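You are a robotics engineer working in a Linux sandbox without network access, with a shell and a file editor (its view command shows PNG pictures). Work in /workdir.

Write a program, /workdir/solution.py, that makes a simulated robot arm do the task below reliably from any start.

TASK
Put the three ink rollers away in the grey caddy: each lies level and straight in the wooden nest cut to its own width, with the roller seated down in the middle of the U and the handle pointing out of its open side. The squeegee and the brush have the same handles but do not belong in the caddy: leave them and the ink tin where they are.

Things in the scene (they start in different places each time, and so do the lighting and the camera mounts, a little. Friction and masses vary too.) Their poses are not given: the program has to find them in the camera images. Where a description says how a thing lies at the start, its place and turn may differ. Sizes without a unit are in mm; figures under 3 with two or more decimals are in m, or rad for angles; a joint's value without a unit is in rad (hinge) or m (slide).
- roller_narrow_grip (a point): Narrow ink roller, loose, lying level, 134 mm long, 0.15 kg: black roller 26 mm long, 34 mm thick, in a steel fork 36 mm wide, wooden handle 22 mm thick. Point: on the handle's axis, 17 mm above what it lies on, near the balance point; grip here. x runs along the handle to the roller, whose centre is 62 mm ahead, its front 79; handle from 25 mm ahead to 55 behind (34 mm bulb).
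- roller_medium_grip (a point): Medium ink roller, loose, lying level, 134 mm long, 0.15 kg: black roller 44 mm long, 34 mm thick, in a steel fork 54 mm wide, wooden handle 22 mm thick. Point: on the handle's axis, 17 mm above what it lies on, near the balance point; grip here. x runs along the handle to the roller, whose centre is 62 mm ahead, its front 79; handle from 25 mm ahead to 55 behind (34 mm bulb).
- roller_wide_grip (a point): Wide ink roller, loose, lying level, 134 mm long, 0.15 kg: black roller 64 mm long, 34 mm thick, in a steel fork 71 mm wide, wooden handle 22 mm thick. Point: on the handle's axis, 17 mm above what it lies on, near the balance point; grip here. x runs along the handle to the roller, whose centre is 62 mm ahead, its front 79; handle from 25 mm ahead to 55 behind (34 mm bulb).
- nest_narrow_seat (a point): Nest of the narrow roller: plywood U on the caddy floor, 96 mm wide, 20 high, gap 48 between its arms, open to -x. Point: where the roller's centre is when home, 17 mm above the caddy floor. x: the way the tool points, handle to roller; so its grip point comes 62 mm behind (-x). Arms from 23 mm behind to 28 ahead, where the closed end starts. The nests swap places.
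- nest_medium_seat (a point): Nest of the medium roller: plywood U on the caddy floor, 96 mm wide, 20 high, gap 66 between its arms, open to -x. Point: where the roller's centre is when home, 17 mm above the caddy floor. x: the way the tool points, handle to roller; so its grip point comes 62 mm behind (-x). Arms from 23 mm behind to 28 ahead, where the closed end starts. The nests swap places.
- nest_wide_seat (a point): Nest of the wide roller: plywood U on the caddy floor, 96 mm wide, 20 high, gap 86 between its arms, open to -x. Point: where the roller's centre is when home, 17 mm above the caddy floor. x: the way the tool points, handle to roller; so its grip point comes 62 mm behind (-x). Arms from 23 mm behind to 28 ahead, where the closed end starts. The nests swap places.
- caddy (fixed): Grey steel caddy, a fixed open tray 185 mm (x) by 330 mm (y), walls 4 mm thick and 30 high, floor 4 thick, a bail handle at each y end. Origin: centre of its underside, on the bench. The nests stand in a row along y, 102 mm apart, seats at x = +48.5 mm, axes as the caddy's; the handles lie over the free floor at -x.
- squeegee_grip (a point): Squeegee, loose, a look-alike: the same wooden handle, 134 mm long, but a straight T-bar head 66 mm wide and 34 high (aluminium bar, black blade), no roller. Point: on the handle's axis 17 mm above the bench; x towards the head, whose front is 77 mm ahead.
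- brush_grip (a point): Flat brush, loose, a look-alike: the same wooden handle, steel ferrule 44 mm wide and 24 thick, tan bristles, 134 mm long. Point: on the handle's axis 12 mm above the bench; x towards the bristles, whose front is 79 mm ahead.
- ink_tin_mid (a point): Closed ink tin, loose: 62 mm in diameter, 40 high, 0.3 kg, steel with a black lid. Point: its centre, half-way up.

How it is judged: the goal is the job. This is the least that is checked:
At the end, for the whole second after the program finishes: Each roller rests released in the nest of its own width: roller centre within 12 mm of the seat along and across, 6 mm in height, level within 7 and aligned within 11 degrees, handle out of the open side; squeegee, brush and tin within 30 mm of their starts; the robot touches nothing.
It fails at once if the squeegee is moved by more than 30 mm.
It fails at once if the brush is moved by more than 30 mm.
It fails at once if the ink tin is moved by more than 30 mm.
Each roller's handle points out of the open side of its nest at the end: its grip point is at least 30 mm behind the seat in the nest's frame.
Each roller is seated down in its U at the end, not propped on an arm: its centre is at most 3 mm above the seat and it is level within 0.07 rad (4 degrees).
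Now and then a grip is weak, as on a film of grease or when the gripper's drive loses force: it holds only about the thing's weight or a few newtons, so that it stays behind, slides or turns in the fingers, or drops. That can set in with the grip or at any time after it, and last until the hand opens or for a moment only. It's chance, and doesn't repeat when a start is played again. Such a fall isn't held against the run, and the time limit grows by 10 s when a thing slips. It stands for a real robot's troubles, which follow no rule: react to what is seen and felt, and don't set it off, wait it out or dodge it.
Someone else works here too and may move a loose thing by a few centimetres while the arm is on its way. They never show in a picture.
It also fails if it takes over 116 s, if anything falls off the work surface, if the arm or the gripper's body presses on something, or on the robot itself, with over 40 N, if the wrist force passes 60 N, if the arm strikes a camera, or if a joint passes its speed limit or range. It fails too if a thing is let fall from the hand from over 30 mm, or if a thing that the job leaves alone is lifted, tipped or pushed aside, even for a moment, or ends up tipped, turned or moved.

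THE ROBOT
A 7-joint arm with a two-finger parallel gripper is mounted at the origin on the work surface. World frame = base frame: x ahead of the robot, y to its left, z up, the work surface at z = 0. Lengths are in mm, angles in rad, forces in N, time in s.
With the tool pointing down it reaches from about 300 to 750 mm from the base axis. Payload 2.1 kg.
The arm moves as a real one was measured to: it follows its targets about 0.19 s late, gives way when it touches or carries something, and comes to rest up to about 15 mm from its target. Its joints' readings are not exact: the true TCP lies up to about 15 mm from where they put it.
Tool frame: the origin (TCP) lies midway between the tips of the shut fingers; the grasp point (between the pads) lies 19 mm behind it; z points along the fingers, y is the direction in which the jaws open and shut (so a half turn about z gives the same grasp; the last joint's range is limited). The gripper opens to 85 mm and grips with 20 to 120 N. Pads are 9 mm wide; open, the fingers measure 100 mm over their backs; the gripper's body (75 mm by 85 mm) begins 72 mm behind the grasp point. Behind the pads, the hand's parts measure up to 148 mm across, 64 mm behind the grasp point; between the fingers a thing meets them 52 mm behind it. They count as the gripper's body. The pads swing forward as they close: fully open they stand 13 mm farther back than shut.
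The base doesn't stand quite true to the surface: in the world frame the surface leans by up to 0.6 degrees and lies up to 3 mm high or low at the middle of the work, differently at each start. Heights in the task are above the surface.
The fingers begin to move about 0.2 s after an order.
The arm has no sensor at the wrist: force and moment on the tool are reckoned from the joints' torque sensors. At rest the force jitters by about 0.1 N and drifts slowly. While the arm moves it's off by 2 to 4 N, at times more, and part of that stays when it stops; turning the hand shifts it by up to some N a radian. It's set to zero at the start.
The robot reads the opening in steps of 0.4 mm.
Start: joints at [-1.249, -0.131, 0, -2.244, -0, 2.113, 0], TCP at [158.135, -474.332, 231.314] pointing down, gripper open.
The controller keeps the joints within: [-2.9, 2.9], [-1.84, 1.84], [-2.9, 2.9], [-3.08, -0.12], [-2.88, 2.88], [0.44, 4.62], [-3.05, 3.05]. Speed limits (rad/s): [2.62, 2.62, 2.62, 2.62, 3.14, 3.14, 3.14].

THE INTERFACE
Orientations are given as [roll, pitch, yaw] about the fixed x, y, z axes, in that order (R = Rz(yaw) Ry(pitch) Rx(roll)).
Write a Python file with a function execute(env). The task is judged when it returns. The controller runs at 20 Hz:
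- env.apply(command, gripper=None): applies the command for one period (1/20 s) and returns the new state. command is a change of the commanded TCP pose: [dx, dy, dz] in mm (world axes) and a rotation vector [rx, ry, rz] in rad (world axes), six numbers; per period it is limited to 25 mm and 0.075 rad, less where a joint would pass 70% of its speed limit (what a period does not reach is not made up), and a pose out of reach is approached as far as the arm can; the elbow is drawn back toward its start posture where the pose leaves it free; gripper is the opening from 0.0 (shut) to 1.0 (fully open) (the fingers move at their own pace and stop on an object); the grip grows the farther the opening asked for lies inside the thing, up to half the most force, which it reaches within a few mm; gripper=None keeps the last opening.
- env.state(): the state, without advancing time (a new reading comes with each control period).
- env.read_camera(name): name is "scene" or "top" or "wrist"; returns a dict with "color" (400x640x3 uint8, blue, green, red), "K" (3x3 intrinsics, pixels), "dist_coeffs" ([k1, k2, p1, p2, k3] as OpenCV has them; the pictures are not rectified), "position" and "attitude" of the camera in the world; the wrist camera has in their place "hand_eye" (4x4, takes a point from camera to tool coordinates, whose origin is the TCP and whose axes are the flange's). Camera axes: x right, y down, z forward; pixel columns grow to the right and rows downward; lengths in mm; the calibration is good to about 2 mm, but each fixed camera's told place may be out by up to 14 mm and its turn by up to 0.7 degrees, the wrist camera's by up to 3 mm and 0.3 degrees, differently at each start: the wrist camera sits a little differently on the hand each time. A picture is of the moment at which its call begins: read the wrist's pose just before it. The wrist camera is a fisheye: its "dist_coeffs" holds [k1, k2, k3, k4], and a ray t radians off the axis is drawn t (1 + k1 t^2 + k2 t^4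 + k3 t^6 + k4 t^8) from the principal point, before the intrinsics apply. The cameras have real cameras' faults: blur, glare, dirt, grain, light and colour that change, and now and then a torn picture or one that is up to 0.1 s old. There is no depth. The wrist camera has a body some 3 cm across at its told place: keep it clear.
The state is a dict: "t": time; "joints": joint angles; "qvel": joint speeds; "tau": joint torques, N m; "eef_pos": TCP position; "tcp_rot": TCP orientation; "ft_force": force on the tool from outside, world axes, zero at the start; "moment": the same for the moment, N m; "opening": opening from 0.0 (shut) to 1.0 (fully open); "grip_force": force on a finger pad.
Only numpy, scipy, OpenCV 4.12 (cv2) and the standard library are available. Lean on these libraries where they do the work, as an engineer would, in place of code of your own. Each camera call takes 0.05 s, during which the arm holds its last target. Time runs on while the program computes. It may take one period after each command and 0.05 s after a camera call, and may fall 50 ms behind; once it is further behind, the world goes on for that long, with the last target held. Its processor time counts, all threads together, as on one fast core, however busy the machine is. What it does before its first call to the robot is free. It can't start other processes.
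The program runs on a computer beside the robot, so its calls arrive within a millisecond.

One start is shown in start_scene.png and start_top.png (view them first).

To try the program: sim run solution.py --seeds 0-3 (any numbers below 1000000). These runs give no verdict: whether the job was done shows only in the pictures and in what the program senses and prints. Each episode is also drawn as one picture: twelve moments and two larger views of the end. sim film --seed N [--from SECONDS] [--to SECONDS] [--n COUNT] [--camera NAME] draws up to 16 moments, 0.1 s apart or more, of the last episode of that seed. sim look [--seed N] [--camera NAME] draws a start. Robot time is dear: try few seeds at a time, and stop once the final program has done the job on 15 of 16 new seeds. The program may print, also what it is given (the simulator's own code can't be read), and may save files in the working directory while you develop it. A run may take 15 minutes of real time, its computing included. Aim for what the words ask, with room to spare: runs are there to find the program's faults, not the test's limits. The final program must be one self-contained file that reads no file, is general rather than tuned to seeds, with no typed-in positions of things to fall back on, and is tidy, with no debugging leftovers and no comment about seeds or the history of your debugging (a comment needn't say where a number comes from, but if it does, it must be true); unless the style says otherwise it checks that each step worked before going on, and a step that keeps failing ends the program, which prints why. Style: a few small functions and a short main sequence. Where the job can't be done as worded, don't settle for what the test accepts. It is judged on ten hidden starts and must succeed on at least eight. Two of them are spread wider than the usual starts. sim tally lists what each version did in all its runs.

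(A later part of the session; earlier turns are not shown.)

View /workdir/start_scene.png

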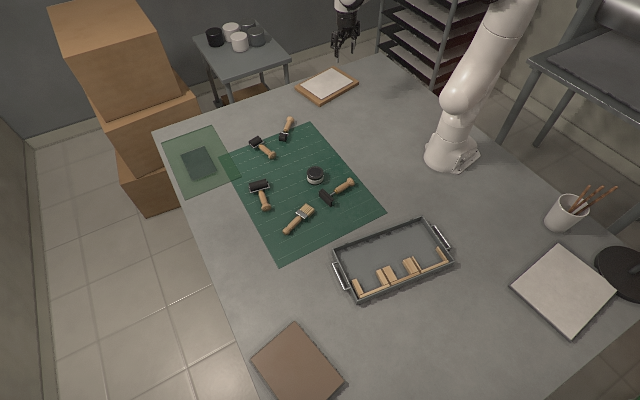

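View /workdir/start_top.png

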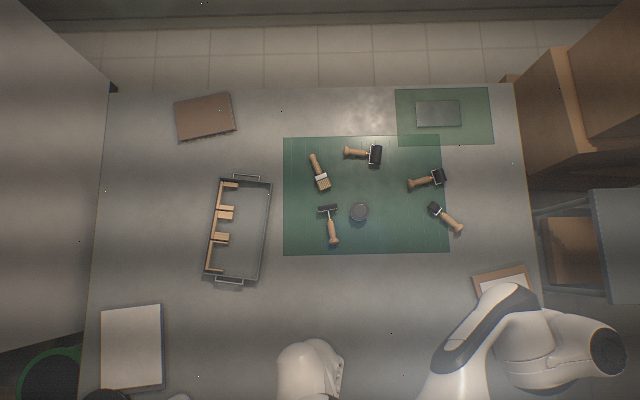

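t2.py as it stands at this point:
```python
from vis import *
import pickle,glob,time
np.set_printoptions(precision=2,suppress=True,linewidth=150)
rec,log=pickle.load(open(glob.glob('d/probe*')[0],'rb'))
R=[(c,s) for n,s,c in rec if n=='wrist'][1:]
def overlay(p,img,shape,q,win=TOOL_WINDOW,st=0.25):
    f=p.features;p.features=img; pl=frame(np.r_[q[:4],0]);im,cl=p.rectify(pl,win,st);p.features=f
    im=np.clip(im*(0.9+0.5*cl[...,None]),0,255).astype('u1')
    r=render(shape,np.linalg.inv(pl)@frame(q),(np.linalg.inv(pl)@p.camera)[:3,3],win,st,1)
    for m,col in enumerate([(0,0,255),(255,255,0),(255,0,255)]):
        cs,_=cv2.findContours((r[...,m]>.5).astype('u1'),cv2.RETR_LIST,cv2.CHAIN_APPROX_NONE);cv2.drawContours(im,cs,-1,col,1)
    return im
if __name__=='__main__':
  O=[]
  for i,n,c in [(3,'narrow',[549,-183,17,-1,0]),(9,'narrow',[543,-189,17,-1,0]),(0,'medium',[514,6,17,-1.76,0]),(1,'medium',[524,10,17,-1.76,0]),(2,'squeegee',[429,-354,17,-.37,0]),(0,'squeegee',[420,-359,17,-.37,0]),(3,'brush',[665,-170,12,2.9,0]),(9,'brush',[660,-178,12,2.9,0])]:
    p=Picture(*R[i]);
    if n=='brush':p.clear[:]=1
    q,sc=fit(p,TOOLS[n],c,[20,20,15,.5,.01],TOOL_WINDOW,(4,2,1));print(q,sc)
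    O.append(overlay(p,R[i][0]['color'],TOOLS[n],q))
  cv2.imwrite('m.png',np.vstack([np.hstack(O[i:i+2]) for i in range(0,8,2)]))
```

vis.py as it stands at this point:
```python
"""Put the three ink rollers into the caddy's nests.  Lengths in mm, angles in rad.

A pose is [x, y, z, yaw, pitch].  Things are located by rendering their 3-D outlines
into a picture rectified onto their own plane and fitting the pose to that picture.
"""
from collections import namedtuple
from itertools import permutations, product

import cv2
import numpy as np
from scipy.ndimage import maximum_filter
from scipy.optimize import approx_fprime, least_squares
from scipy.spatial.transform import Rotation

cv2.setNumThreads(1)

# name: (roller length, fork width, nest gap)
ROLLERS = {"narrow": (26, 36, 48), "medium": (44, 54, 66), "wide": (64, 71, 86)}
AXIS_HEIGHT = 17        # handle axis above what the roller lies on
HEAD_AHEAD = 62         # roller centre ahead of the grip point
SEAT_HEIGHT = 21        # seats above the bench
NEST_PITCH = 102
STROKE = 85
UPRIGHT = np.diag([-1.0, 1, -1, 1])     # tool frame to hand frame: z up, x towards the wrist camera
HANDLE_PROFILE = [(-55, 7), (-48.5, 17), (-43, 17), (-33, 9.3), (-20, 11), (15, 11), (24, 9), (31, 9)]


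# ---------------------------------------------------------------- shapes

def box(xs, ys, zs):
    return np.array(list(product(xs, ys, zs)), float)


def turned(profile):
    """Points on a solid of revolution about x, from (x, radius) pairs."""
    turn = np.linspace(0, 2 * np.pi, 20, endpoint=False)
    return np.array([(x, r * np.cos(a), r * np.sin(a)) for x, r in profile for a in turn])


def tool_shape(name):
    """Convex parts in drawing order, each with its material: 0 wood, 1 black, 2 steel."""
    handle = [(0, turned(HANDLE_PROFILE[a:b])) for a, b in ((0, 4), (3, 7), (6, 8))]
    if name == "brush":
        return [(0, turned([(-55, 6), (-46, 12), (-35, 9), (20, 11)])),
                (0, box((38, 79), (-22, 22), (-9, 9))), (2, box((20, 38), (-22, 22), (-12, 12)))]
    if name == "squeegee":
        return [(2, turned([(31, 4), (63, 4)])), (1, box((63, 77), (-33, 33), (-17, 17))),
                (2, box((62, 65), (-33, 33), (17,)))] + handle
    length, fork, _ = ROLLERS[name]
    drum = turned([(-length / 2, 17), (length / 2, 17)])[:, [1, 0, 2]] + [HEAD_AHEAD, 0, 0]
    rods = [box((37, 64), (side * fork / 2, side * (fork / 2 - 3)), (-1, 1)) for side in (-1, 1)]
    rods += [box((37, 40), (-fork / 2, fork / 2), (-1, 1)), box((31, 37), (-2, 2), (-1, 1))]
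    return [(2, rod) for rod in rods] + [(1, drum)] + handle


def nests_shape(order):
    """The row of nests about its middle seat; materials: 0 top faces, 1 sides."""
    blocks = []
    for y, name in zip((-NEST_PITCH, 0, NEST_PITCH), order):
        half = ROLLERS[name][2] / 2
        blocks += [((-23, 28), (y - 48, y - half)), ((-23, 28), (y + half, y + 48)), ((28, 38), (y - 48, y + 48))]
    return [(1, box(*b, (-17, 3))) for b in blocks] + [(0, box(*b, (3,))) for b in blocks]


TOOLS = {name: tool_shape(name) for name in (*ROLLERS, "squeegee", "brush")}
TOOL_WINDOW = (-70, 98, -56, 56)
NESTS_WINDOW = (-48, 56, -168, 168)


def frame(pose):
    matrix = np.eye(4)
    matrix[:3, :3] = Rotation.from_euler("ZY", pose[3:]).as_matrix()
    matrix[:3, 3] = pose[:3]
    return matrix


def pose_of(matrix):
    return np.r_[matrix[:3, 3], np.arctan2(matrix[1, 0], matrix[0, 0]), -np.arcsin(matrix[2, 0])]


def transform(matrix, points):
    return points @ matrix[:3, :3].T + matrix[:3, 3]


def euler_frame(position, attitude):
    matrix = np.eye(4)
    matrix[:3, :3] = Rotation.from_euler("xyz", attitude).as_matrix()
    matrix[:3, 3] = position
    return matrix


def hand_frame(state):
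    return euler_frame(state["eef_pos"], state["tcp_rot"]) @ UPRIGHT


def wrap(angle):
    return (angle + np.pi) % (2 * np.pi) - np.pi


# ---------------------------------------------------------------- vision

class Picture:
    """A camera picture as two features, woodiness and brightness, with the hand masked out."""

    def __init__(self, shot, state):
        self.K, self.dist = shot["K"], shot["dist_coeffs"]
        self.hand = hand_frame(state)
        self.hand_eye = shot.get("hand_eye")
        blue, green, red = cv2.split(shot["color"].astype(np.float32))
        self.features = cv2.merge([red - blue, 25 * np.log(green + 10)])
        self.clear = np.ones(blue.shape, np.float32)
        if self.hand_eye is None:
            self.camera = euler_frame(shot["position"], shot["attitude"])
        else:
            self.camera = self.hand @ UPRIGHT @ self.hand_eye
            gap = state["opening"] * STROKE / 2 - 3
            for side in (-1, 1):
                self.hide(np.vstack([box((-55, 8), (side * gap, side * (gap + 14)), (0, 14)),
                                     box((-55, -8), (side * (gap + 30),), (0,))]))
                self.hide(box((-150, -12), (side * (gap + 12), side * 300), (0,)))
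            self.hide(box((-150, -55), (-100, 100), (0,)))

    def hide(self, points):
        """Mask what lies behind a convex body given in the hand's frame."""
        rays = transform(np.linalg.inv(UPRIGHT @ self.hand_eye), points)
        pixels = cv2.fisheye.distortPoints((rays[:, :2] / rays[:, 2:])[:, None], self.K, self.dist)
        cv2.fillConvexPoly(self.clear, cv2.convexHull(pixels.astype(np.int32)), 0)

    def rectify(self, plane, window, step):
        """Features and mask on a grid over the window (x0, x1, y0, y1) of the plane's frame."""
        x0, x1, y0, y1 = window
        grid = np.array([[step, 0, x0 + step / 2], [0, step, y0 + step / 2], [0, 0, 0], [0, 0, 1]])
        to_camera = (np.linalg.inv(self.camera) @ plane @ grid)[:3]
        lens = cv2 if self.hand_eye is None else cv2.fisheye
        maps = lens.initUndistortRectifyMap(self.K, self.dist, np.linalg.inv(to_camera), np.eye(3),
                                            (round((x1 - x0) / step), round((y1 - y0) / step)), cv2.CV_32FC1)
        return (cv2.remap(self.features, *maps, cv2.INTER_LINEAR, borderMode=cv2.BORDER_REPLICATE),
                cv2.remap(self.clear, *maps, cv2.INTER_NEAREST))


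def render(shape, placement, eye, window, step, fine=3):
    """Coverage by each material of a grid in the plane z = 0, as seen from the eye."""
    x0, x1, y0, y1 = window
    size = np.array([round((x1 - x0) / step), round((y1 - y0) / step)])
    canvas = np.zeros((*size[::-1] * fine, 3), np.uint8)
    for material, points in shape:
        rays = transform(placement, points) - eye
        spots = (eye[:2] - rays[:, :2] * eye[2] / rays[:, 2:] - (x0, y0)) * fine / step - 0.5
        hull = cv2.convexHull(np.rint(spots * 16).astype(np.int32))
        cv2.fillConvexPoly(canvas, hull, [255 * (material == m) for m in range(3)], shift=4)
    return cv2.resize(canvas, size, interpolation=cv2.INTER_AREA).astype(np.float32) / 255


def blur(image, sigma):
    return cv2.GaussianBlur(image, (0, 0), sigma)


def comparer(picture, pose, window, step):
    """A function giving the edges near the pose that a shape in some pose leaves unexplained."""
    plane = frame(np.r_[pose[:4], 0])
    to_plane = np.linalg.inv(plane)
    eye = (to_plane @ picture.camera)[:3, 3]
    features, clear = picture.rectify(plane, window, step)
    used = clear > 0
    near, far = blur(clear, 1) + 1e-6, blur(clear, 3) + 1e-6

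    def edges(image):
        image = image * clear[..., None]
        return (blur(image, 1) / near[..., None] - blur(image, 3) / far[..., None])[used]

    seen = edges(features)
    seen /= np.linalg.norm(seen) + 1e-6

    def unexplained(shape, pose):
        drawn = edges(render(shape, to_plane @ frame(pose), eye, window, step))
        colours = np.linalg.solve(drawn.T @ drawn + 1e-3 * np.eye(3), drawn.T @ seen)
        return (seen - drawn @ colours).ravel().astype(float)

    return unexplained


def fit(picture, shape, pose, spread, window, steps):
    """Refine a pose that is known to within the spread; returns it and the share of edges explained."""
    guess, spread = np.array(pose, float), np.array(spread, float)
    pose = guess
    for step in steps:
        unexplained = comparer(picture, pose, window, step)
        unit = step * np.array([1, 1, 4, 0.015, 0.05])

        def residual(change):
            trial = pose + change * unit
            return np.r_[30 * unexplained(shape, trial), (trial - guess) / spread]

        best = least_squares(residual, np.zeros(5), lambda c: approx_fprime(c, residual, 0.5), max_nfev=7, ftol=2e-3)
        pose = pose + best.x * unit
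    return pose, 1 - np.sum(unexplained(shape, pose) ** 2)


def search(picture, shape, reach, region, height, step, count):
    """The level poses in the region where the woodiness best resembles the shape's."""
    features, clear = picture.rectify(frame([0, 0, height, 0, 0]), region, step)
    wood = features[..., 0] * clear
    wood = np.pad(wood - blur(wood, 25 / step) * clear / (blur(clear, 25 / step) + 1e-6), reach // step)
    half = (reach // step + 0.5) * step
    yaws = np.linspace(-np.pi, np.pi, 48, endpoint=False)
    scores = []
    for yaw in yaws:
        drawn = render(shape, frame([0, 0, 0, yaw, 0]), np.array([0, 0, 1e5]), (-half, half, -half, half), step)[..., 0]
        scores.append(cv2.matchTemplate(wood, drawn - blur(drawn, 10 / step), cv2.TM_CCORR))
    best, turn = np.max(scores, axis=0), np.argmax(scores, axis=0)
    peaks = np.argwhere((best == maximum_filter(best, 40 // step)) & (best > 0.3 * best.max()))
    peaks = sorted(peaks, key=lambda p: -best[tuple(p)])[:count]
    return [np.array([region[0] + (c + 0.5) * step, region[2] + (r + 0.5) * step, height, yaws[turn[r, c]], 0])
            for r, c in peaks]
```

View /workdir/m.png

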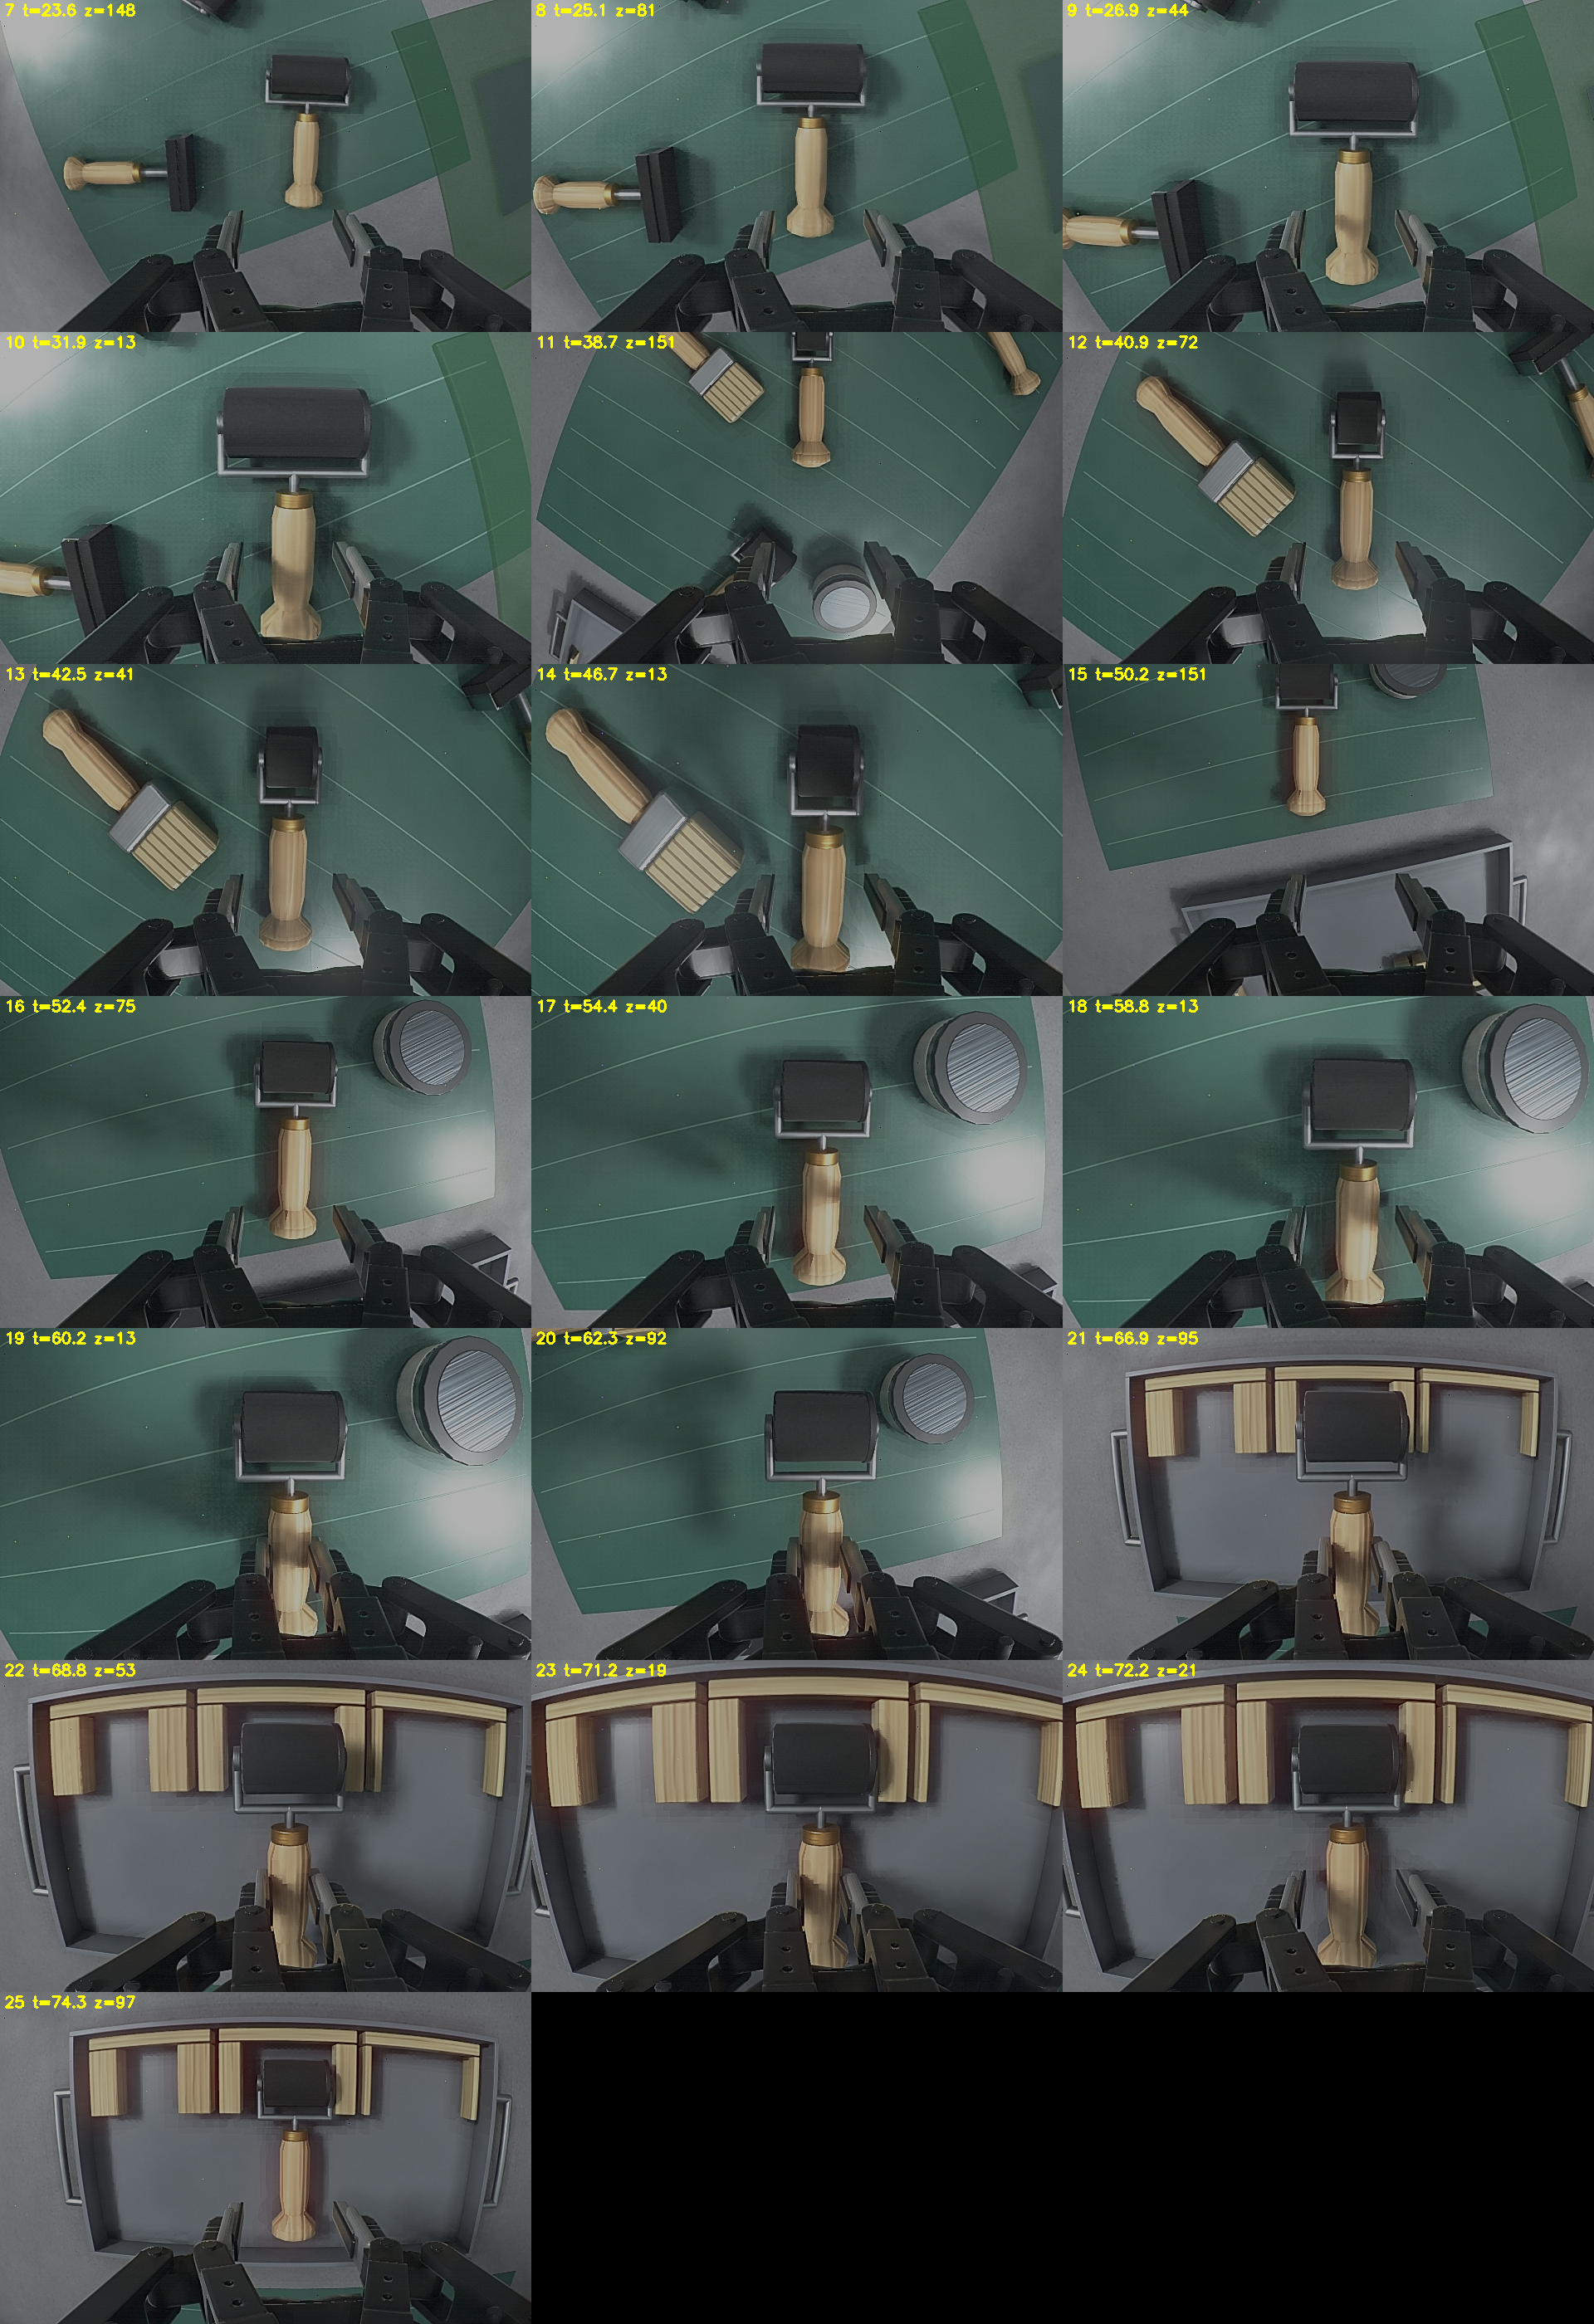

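```bash
cd /workdir; cat > t3.py <<'E'
import vis
from vis import *
import pickle
from t2 import overlay
np.set_printoptions(precision=2,suppress=True,linewidth=150)
rec,log=pickle.load(open('d/r15259_27004.pkl','rb'))
# lag
c=np.cumsum([l[0][:3] for l in log],0);m=np.array([l[2]['eef_pos'] for l in log]);t=np.array([l[2]['t'] for l in log])
dc=np.diff(c,axis=0);dm=np.diff(m,axis=0);N=10
ok=[k for k in range(N,len(dc)) if t[k+1]-t[k-N]<0.05*(N+1)+.01]
A=np.vstack([np.array([dc[k-j] for j in range(N)]).T for k in ok]);b=np.concatenate([dm[k] for k in ok])
w=np.linalg.solve(A.T@A+30*np.eye(N),A.T@b);print('fir',w,w.sum(),(w*np.arange(N)).sum()/w.sum())
D=[(i,'wide',[590.6,-395.6,22.2,1.16,0]) for i in (8,9,10)]+[(i,'narrow',[541.6,-179.7,21.3,-1,0]) for i in (12,13,14)]+[(i,'medium',[520.7,22.7,21.3,-1.76,0]) for i in (16,17,18)]
def shape(name,g):
    P=[(g[0],g[1]),(g[2],g[3]),(g[4],g[3]),(g[5],g[6]),(g[7],g[8]),(g[9],g[8]),(g[10],g[11]),(g[12],g[11])]
    handle = [(0, turned(P[a:b])) for a, b in ((0, 4), (3, 7), (6, 8))]
    length, fork, _ = ROLLERS[name];length+=g[13];fork+=g[14+list(ROLLERS).index(name)]
    drum = turned([(-length / 2, g[17]), (length / 2, g[17])])[:, [1, 0, 2]] + [HEAD_AHEAD, 0, 0]
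    rods = [box((g[18], 64), (side * fork / 2, side * (fork / 2 - g[19])), (0,)) for side in (-1, 1)]
    rods += [box((g[18], g[18]+g[19]), (-fork / 2, fork / 2), (0,)), box((g[12], g[18]), (-2, 2), (0,))]
    return [(2, rod) for rod in rods] + [(1, drum)] + handle
g0=np.array([-57,7,-51,17,-46,-36,9.3,-23,11,12,21,9,28,0,0,0,0,17,36,3.])
Ps=[];Q=[]
for i,n,q in D:
    p=Picture(*rec[i]);p.features[...,1]*=3;q,sc=fit(p,shape(n,g0),q,[20,20,.01,.5,.001],TOOL_WINDOW,(3,2,1));Ps.append(p);Q.append(q)
g=g0.copy()
for it in range(3):
    U=[comparer(p,q,TOOL_WINDOW,.7) for p,q in zip(Ps,Q)]
    def res(x):
        gg=x[:20]
        return np.concatenate([u(shape(d[1],gg),q+[x[20]*np.cos(q[3]),x[20]*np.sin(q[3]),0,0,0]) for u,d,q in zip(U,D,Q)]+[(gg-g0)*.01])
    r=least_squares(lambda x:res(x+np.r_[g,0]),np.zeros(21),lambda x:approx_fprime(x+np.r_[g,0],res,.4),max_nfev=8);g=g+r.x[:20];print(g,r.cost)
    Q=[fit(p,shape(d[1],g),q,[20,20,.01,.5,.001],TOOL_WINDOW,(.7,))[0] for p,d,q in zip(Ps,D,Q)]
O=[]
for p,d,q in zip(Ps,D,Q):
    q2,sc=fit(p,shape(d[1],g),q+[2,2,-6,.02,0],[20,20,15,.5,.01],TOOL_WINDOW,(2,1));print(d[1],q,q2,sc);O.append(overlay(p,rec[d[0]][0]['color'],shape(d[1],g),q))
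cv2.imwrite('m.png',np.vstack([np.hstack(O[i:i+3]) for i in (0,3,6)]))
E
OMP_NUM_THREADS=1 OPENBLAS_NUM_THREADS=1 python3 t3.py
```

View /workdir/m.png

```text
fir [-0.    0.05  0.12  0.16  0.19  0.19  0.19  0.14  0.05 -0.08] 1.006023440910092 4.221407119038676
[-56.09   8.14 -51.1   17.06 -45.68 -34.54   8.76 -21.7   10.64  13.13  20.9    8.76  25.3    1.63  -2.01  -1.7    0.44  16.99  35.1    2.38] 2.3192256486362215
[-56.25   7.84 -51.05  17.06 -45.58 -34.74   8.79 -21.55  10.68  14.4   21.79   8.45  25.09   2.17  -2.27  -1.78   0.68  16.48  35.14   2.49] 2.199809483775313
[-56.25   7.84 -51.05  17.06 -45.58 -34.74   8.79 -21.54  10.72  14.4   21.79   8.45  25.09   2.19  -2.27  -1.77   0.68  16.47  35.12   2.47] 2.1325569792156633
wide [ 592.23 -391.95   22.2     1.17   -0.  ] [ 592.41 -391.68   23.34    1.17    0.01] 0.6570707357141108
wide [ 594.02 -391.39   22.21    1.17    0.  ] [ 594.43 -389.97   27.1     1.17   -0.02] 0.5683424645500708
wide [ 594.25 -390.13   22.2     1.17    0.  ] [ 594.52 -388.17   29.92    1.17    0.  ] 0.46544661794508646
narrow [ 544.73 -184.15   21.3    -1.      0.  ] [ 544.53 -184.01   20.4    -1.     -0.  ] 0.5191741334038902
narrow [ 544.04 -182.86   21.3    -1.      0.  ] [ 544.4  -183.12   23.33   -1.     -0.  ] 0.44856503822126803
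narrow [ 544.46 -182.14   21.3    -1.      0.  ] [ 544.82 -182.38   23.31   -1.      0.01] 0.46990635334646624
medium [520.54  17.82  21.3   -1.76  -0.  ] [520.5   17.77  21.54  -1.76  -0.01] 0.5275733430464029
medium [519.32  19.43  21.3   -1.76  -0.  ] [519.27  19.44  21.17  -1.75  -0.01] 0.49458802814665725
medium [519.47  20.3   21.3   -1.76   0.  ] [519.44  20.52  21.25  -1.76   0.01] 0.4982786520173894
```

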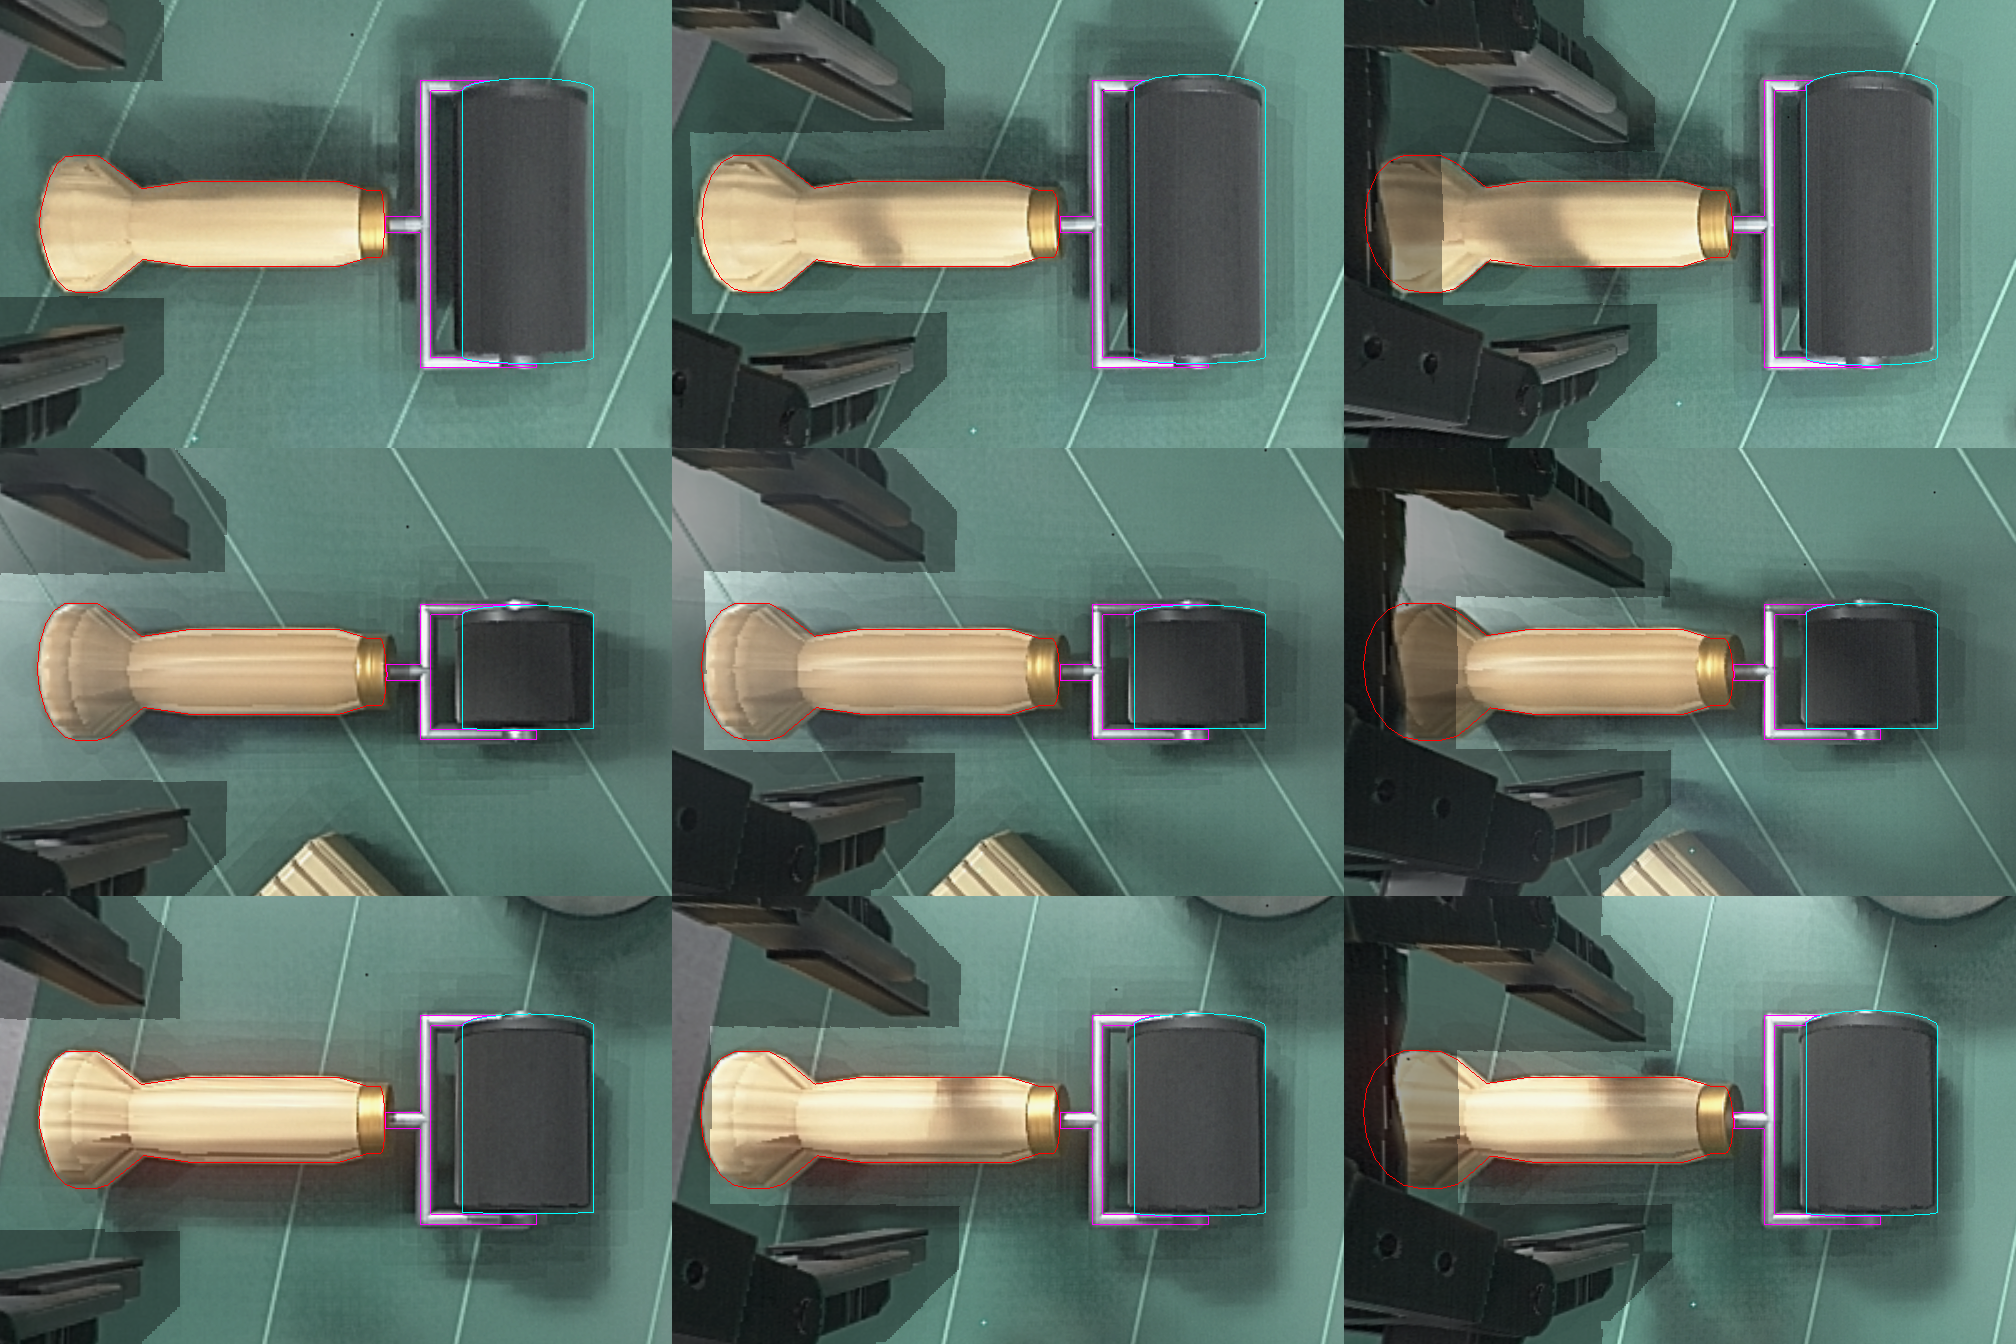

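```bash
cd /workdir; python3 - <<'E'
s=open('vis.py').read()
s=s.replace("[(-55, 7), (-48.5, 17), (-43, 17), (-33, 9.3), (-20, 11), (15, 11), (24, 9), (31, 9)]","[(-55, 7.8), (-49.5, 17), (-44, 17), (-33.2, 8.8), (-20, 10.7), (16, 10.7), (23.3, 8.5), (26.5, 8.5)]")
a=s.index('    if name == "brush"');b=s.index('def nests_shape')
s=s[:a]+'''    if name == "brush":
        return [(0, turned([(-55, 4), (-46, 12), (22, 11)])), (0, box((40, 79), (-22, 22), (-9, 9))),
                (2, box((22, 39), (-22, 22), (-11, 11)))]
    if name == "squeegee":
        return [(1, box((57, 77), (-33, 33), (-17, 17))), (2, turned([(26, 3.5), (57, 3.5)]))] + handle
    half = ROLLERS[name][0] / 2
    drum = turned([(-half - 0.5, 17), (half + 0.5, 17)])[:, [1, 0, 2]] + [HEAD_AHEAD, 0, 0]
    rods = [box((36.5, 64), (side * (half + 1.5), side * (half + 4)), (0,)) for side in (-1, 1)]
    rods += [box((36.5, 39), (-half - 4, half + 4), (0,)), box((26, 37), (-1.7, 1.7), (0,))]
    return [(2, rod) for rod in rods] + [(1, drum)] + handle


'''+s[b:]
s=s.replace("25 * np.log","75 * np.log").replace("fine=3","fine=4")
s=s.replace('''        unit = step * np.array([1, 1, 4, 0.015, 0.05])
''','''        units = step * np.diag([1, 1, 1, 0.02, 0.1])
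        units[2, :3] = step * (picture.camera[:3, 3] - pose[:3]) / 50      # along the line of sight
''').replace("pose + change * unit","pose + change @ units").replace("best.x * unit","best.x @ units")
s=s.replace("approx_fprime(c, residual, 0.5), max_nfev=7, ftol=2e-3)","approx_fprime(c, residual, 0.6),\n                             x_scale=4, max_nfev=7, ftol=1e-3)")
s=s.replace("NESTS_WINDOW = (","HEAD_WINDOW = (30, 98, -50, 50)\nNESTS_WINDOW = (")
open('vis.py','w').write(s)
E
cat > t4.py <<'E'
from vis import *
import pickle,time
from t2 import overlay
np.set_printoptions(precision=2,suppress=True,linewidth=170)
rec,log=pickle.load(open('d/r15259_27004.pkl','rb'))
D=[(i,'squeegee',[419,-343,22,-.37,0]) for i in (3,4,5,6)]+[(i,'wide',[593,-392,22.2,1.16,0]) for i in (7,8,9,10)]+[(i,'narrow',[544,-183,21.3,-1,0]) for i in (11,12,13,14)]+[(i,'medium',[520,20,21.3,-1.76,0]) for i in (15,16,17,18,19)]+[(25,'medium',[511,216,26,1.59,0])]
rng=np.random.default_rng(0);O=[]
for i,n,q in D:
    p=Picture(*rec[i]);t=time.process_time()
    F=[fit(p,TOOLS[n],q+rng.uniform(-1,1,5)*[4,4,12,.07,0],[20,20,15,.5,.03],TOOL_WINDOW,(3,1.5,.8)) for k in range(4)];t=(time.process_time()-t)/4
    Q=np.array([f[0] for f in F]);q=Q[0];u=comparer(p,q,HEAD_WINDOW,1.5)
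    print(i,n,Q.mean(0),Q.std(0),'%.2f'%F[0][1],np.array([1-np.sum(u(s,q)**2) for s in TOOLS.values()]),'%.2f'%t)
    if n=='squeegee':O.append(overlay(p,rec[i][0]['color'],TOOLS[n],q))
for i in (19,20,21,22,23):
    p=Picture(*rec[i]);h=pose_of(p.hand@frame([-3,0,9,0,0]))
    for dp in (0,.2):
        q,sc=fit(p,TOOLS['medium'],h+[0,0,0,0,dp],[10,10,4,.1,.3],TOOL_WINDOW,(3,1.5,.8));print('held',i,pose_of(np.linalg.inv(p.hand)@frame(q)),sc)
for i in (1,2,21,22,23,24,25):
    p=Picture(*rec[i]);t=time.process_time()
    if 21<=i<=23:p.hide(box((-60,80),(-31,31),(9,)))
    F=[fit(p,nests_shape(('wide','medium','narrow')),np.array([505.7,276,25,1.59,0])+rng.uniform(-1,1,5)*[4,4,12,.05,0],[20,20,15,.5,.02],NESTS_WINDOW,(3,1.2)) for k in range(4)]
    Q=np.array([f[0] for f in F]);print(i,Q.mean(0),Q.std(0),F[0][1],(time.process_time()-t)/4)
    if i in(2,22):O.append(cv2.resize(np.rot90(overlay(p,rec[i][0]['color'],nests_shape(('wide','medium','narrow')),Q[0],NESTS_WINDOW)),(1344,416)))
cv2.imwrite('m.png',np.vstack([np.hstack(O[:2]),np.hstack(O[2:4]),*O[4:]]))
E
OMP_NUM_THREADS=1 OPENBLAS_NUM_THREADS=1 python3 t4.py
```

View /workdir/m.png

```text
3 squeegee [ 420.74 -344.46   22.76   -0.37    0.07] [0.51 0.09 1.98 0.   0.01] 0.31 [0.01 0.02 0.03 0.19 0.  ] 0.27
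4 squeegee [ 422.28 -344.     25.03   -0.36    0.03] [0.48 0.15 1.13 0.   0.01] 0.42 [0.02 0.01 0.06 0.54 0.  ] 0.30
5 squeegee [ 421.65 -342.05   23.28   -0.36    0.05] [0.3  0.08 0.8  0.   0.01] 0.41 [0.02 0.01 0.09 0.59 0.  ] 0.23
6 squeegee [ 421.73 -341.12   23.32   -0.36    0.06] [0.15 0.17 1.03 0.   0.01] 0.38 [0.03 0.01 0.09 0.62 0.  ] 0.15
7 wide [ 592.63 -396.15   24.6     1.17    0.02] [0.12 1.42 3.37 0.01 0.01] 0.65 [0.16 0.27 0.65 0.06 0.17] 0.16
8 wide [ 591.63 -393.38   21.14    1.17    0.03] [0.06 0.03 0.14 0.   0.  ] 0.66 [0.15 0.28 0.69 0.05 0.18] 0.18
9 wide [ 593.38 -392.75   22.4     1.17    0.03] [0.01 0.01 0.04 0.   0.  ] 0.67 [0.13 0.24 0.66 0.06 0.19] 0.15
10 wide [ 593.55 -391.52   22.28    1.17    0.04] [0.08 0.08 0.45 0.   0.  ] 0.63 [0.12 0.22 0.62 0.05 0.2 ] 0.15
11 narrow [ 546.07 -184.85   20.72   -1.      0.09] [0.33 0.54 3.39 0.01 0.06] 0.35 [0.32 0.17 0.12 0.   0.05] 0.23
12 narrow [ 543.8  -182.85   20.38   -1.      0.01] [0.08 0.06 0.28 0.   0.  ] 0.51 [0.45 0.13 0.09 0.01 0.11] 0.27
13 narrow [ 543.13 -181.59   20.43   -1.      0.01] [0.02 0.03 0.18 0.   0.  ] 0.48 [0.4  0.13 0.11 0.01 0.13] 0.25
14 narrow [ 543.6  -180.81   21.26   -1.      0.04] [0.04 0.06 0.21 0.   0.  ] 0.50 [0.49 0.16 0.13 0.01 0.17] 0.28
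15 medium [523.54  17.69  23.9   -1.77   0.03] [0.02 0.02 0.09 0.   0.  ] 0.58 [0.23 0.64 0.23 0.01 0.34] 0.25
16 medium [520.83  19.04  22.11  -1.76  -0.03] [0.03 0.05 0.26 0.   0.  ] 0.53 [0.18 0.46 0.17 0.01 0.3 ] 0.32
17 medium [519.55  20.65  21.49  -1.76  -0.02] [0.01 0.02 0.09 0.   0.  ] 0.50 [0.16 0.44 0.17 0.01 0.24] 0.30
18 medium [520.05  20.27  28.27  -1.74   0.01] [0.38 1.64 8.04 0.02 0.01] 0.49 [0.12 0.42 0.16 0.01 0.21] 0.34
19 medium [520.53  20.55  27.05  -1.75   0.07] [0.05 0.11 1.31 0.   0.03] 0.47 [0.11 0.34 0.15 0.02 0.24] 0.31
25 medium [509.4  216.57  33.95   1.64  -0.  ] [1.85 4.52 9.71 0.04 0.01] 0.02 [0.01 0.08 0.02 0.01 0.06] 0.27
held 19 [-1.34  1.64 13.32  0.01  0.07] 0.4671682705975796
held 19 [-0.82  1.88 17.5   0.    0.16] 0.44501190230715215
held 20 [-0.85  1.4  16.97  0.02  0.15] 0.23421099139297363
held 20 [-1.07  1.21 15.31  0.02  0.13] 0.2745953407739553
held 21 [ 3.21 -1.08 13.81  0.09 -0.04] 0.04716963460284107
held 21 [ 5.53 -2.07 21.12  0.09  0.18] 0.056246838290886725
held 22 [14.8   2.03 39.11  0.08  0.48] 0.04456605252385648
held 22 [13.5  -0.44 15.07  0.13  0.59] 0.01213783477050534
held 23 [-1.34  1.71 14.33  0.02  0.14] 0.12147129276454172
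held 23 [-1.26  1.28 14.47  0.03  0.17] 0.11519828329223991
1 [508.8  273.98  29.32   1.59   0.01] [0.14 0.19 7.27 0.01 0.01] 0.5442076711345629 0.2618573089999998
2 [505.32 275.55  25.32   1.59   0.02] [0.23 0.03 0.7  0.   0.  ] 0.4402028420664348 0.26720833074999994
21 [507.01 274.28  37.89   1.59   0.07] [2.19 0.94 9.92 0.   0.05] 0.5482017217615767 0.28973532474999963
22 [503.45 276.76  24.83   1.59   0.07] [0.04 0.04 0.72 0.   0.02] 0.4456952929711733 0.21440481625000007
23 [503.16 276.91  28.51   1.6    0.06] [1.88 1.09 6.85 0.   0.01] 0.21375713584319467 0.20847790874999994
24 [503.43 276.96  28.68   1.6    0.05] [2.   1.22 7.02 0.   0.02] 0.1819528323648717 0.19543357149999974
25 [504.34 275.76  24.23   1.59   0.05] [0.01 0.01 0.08 0.   0.  ] 0.5256036675962252 0.15596896750000067
```

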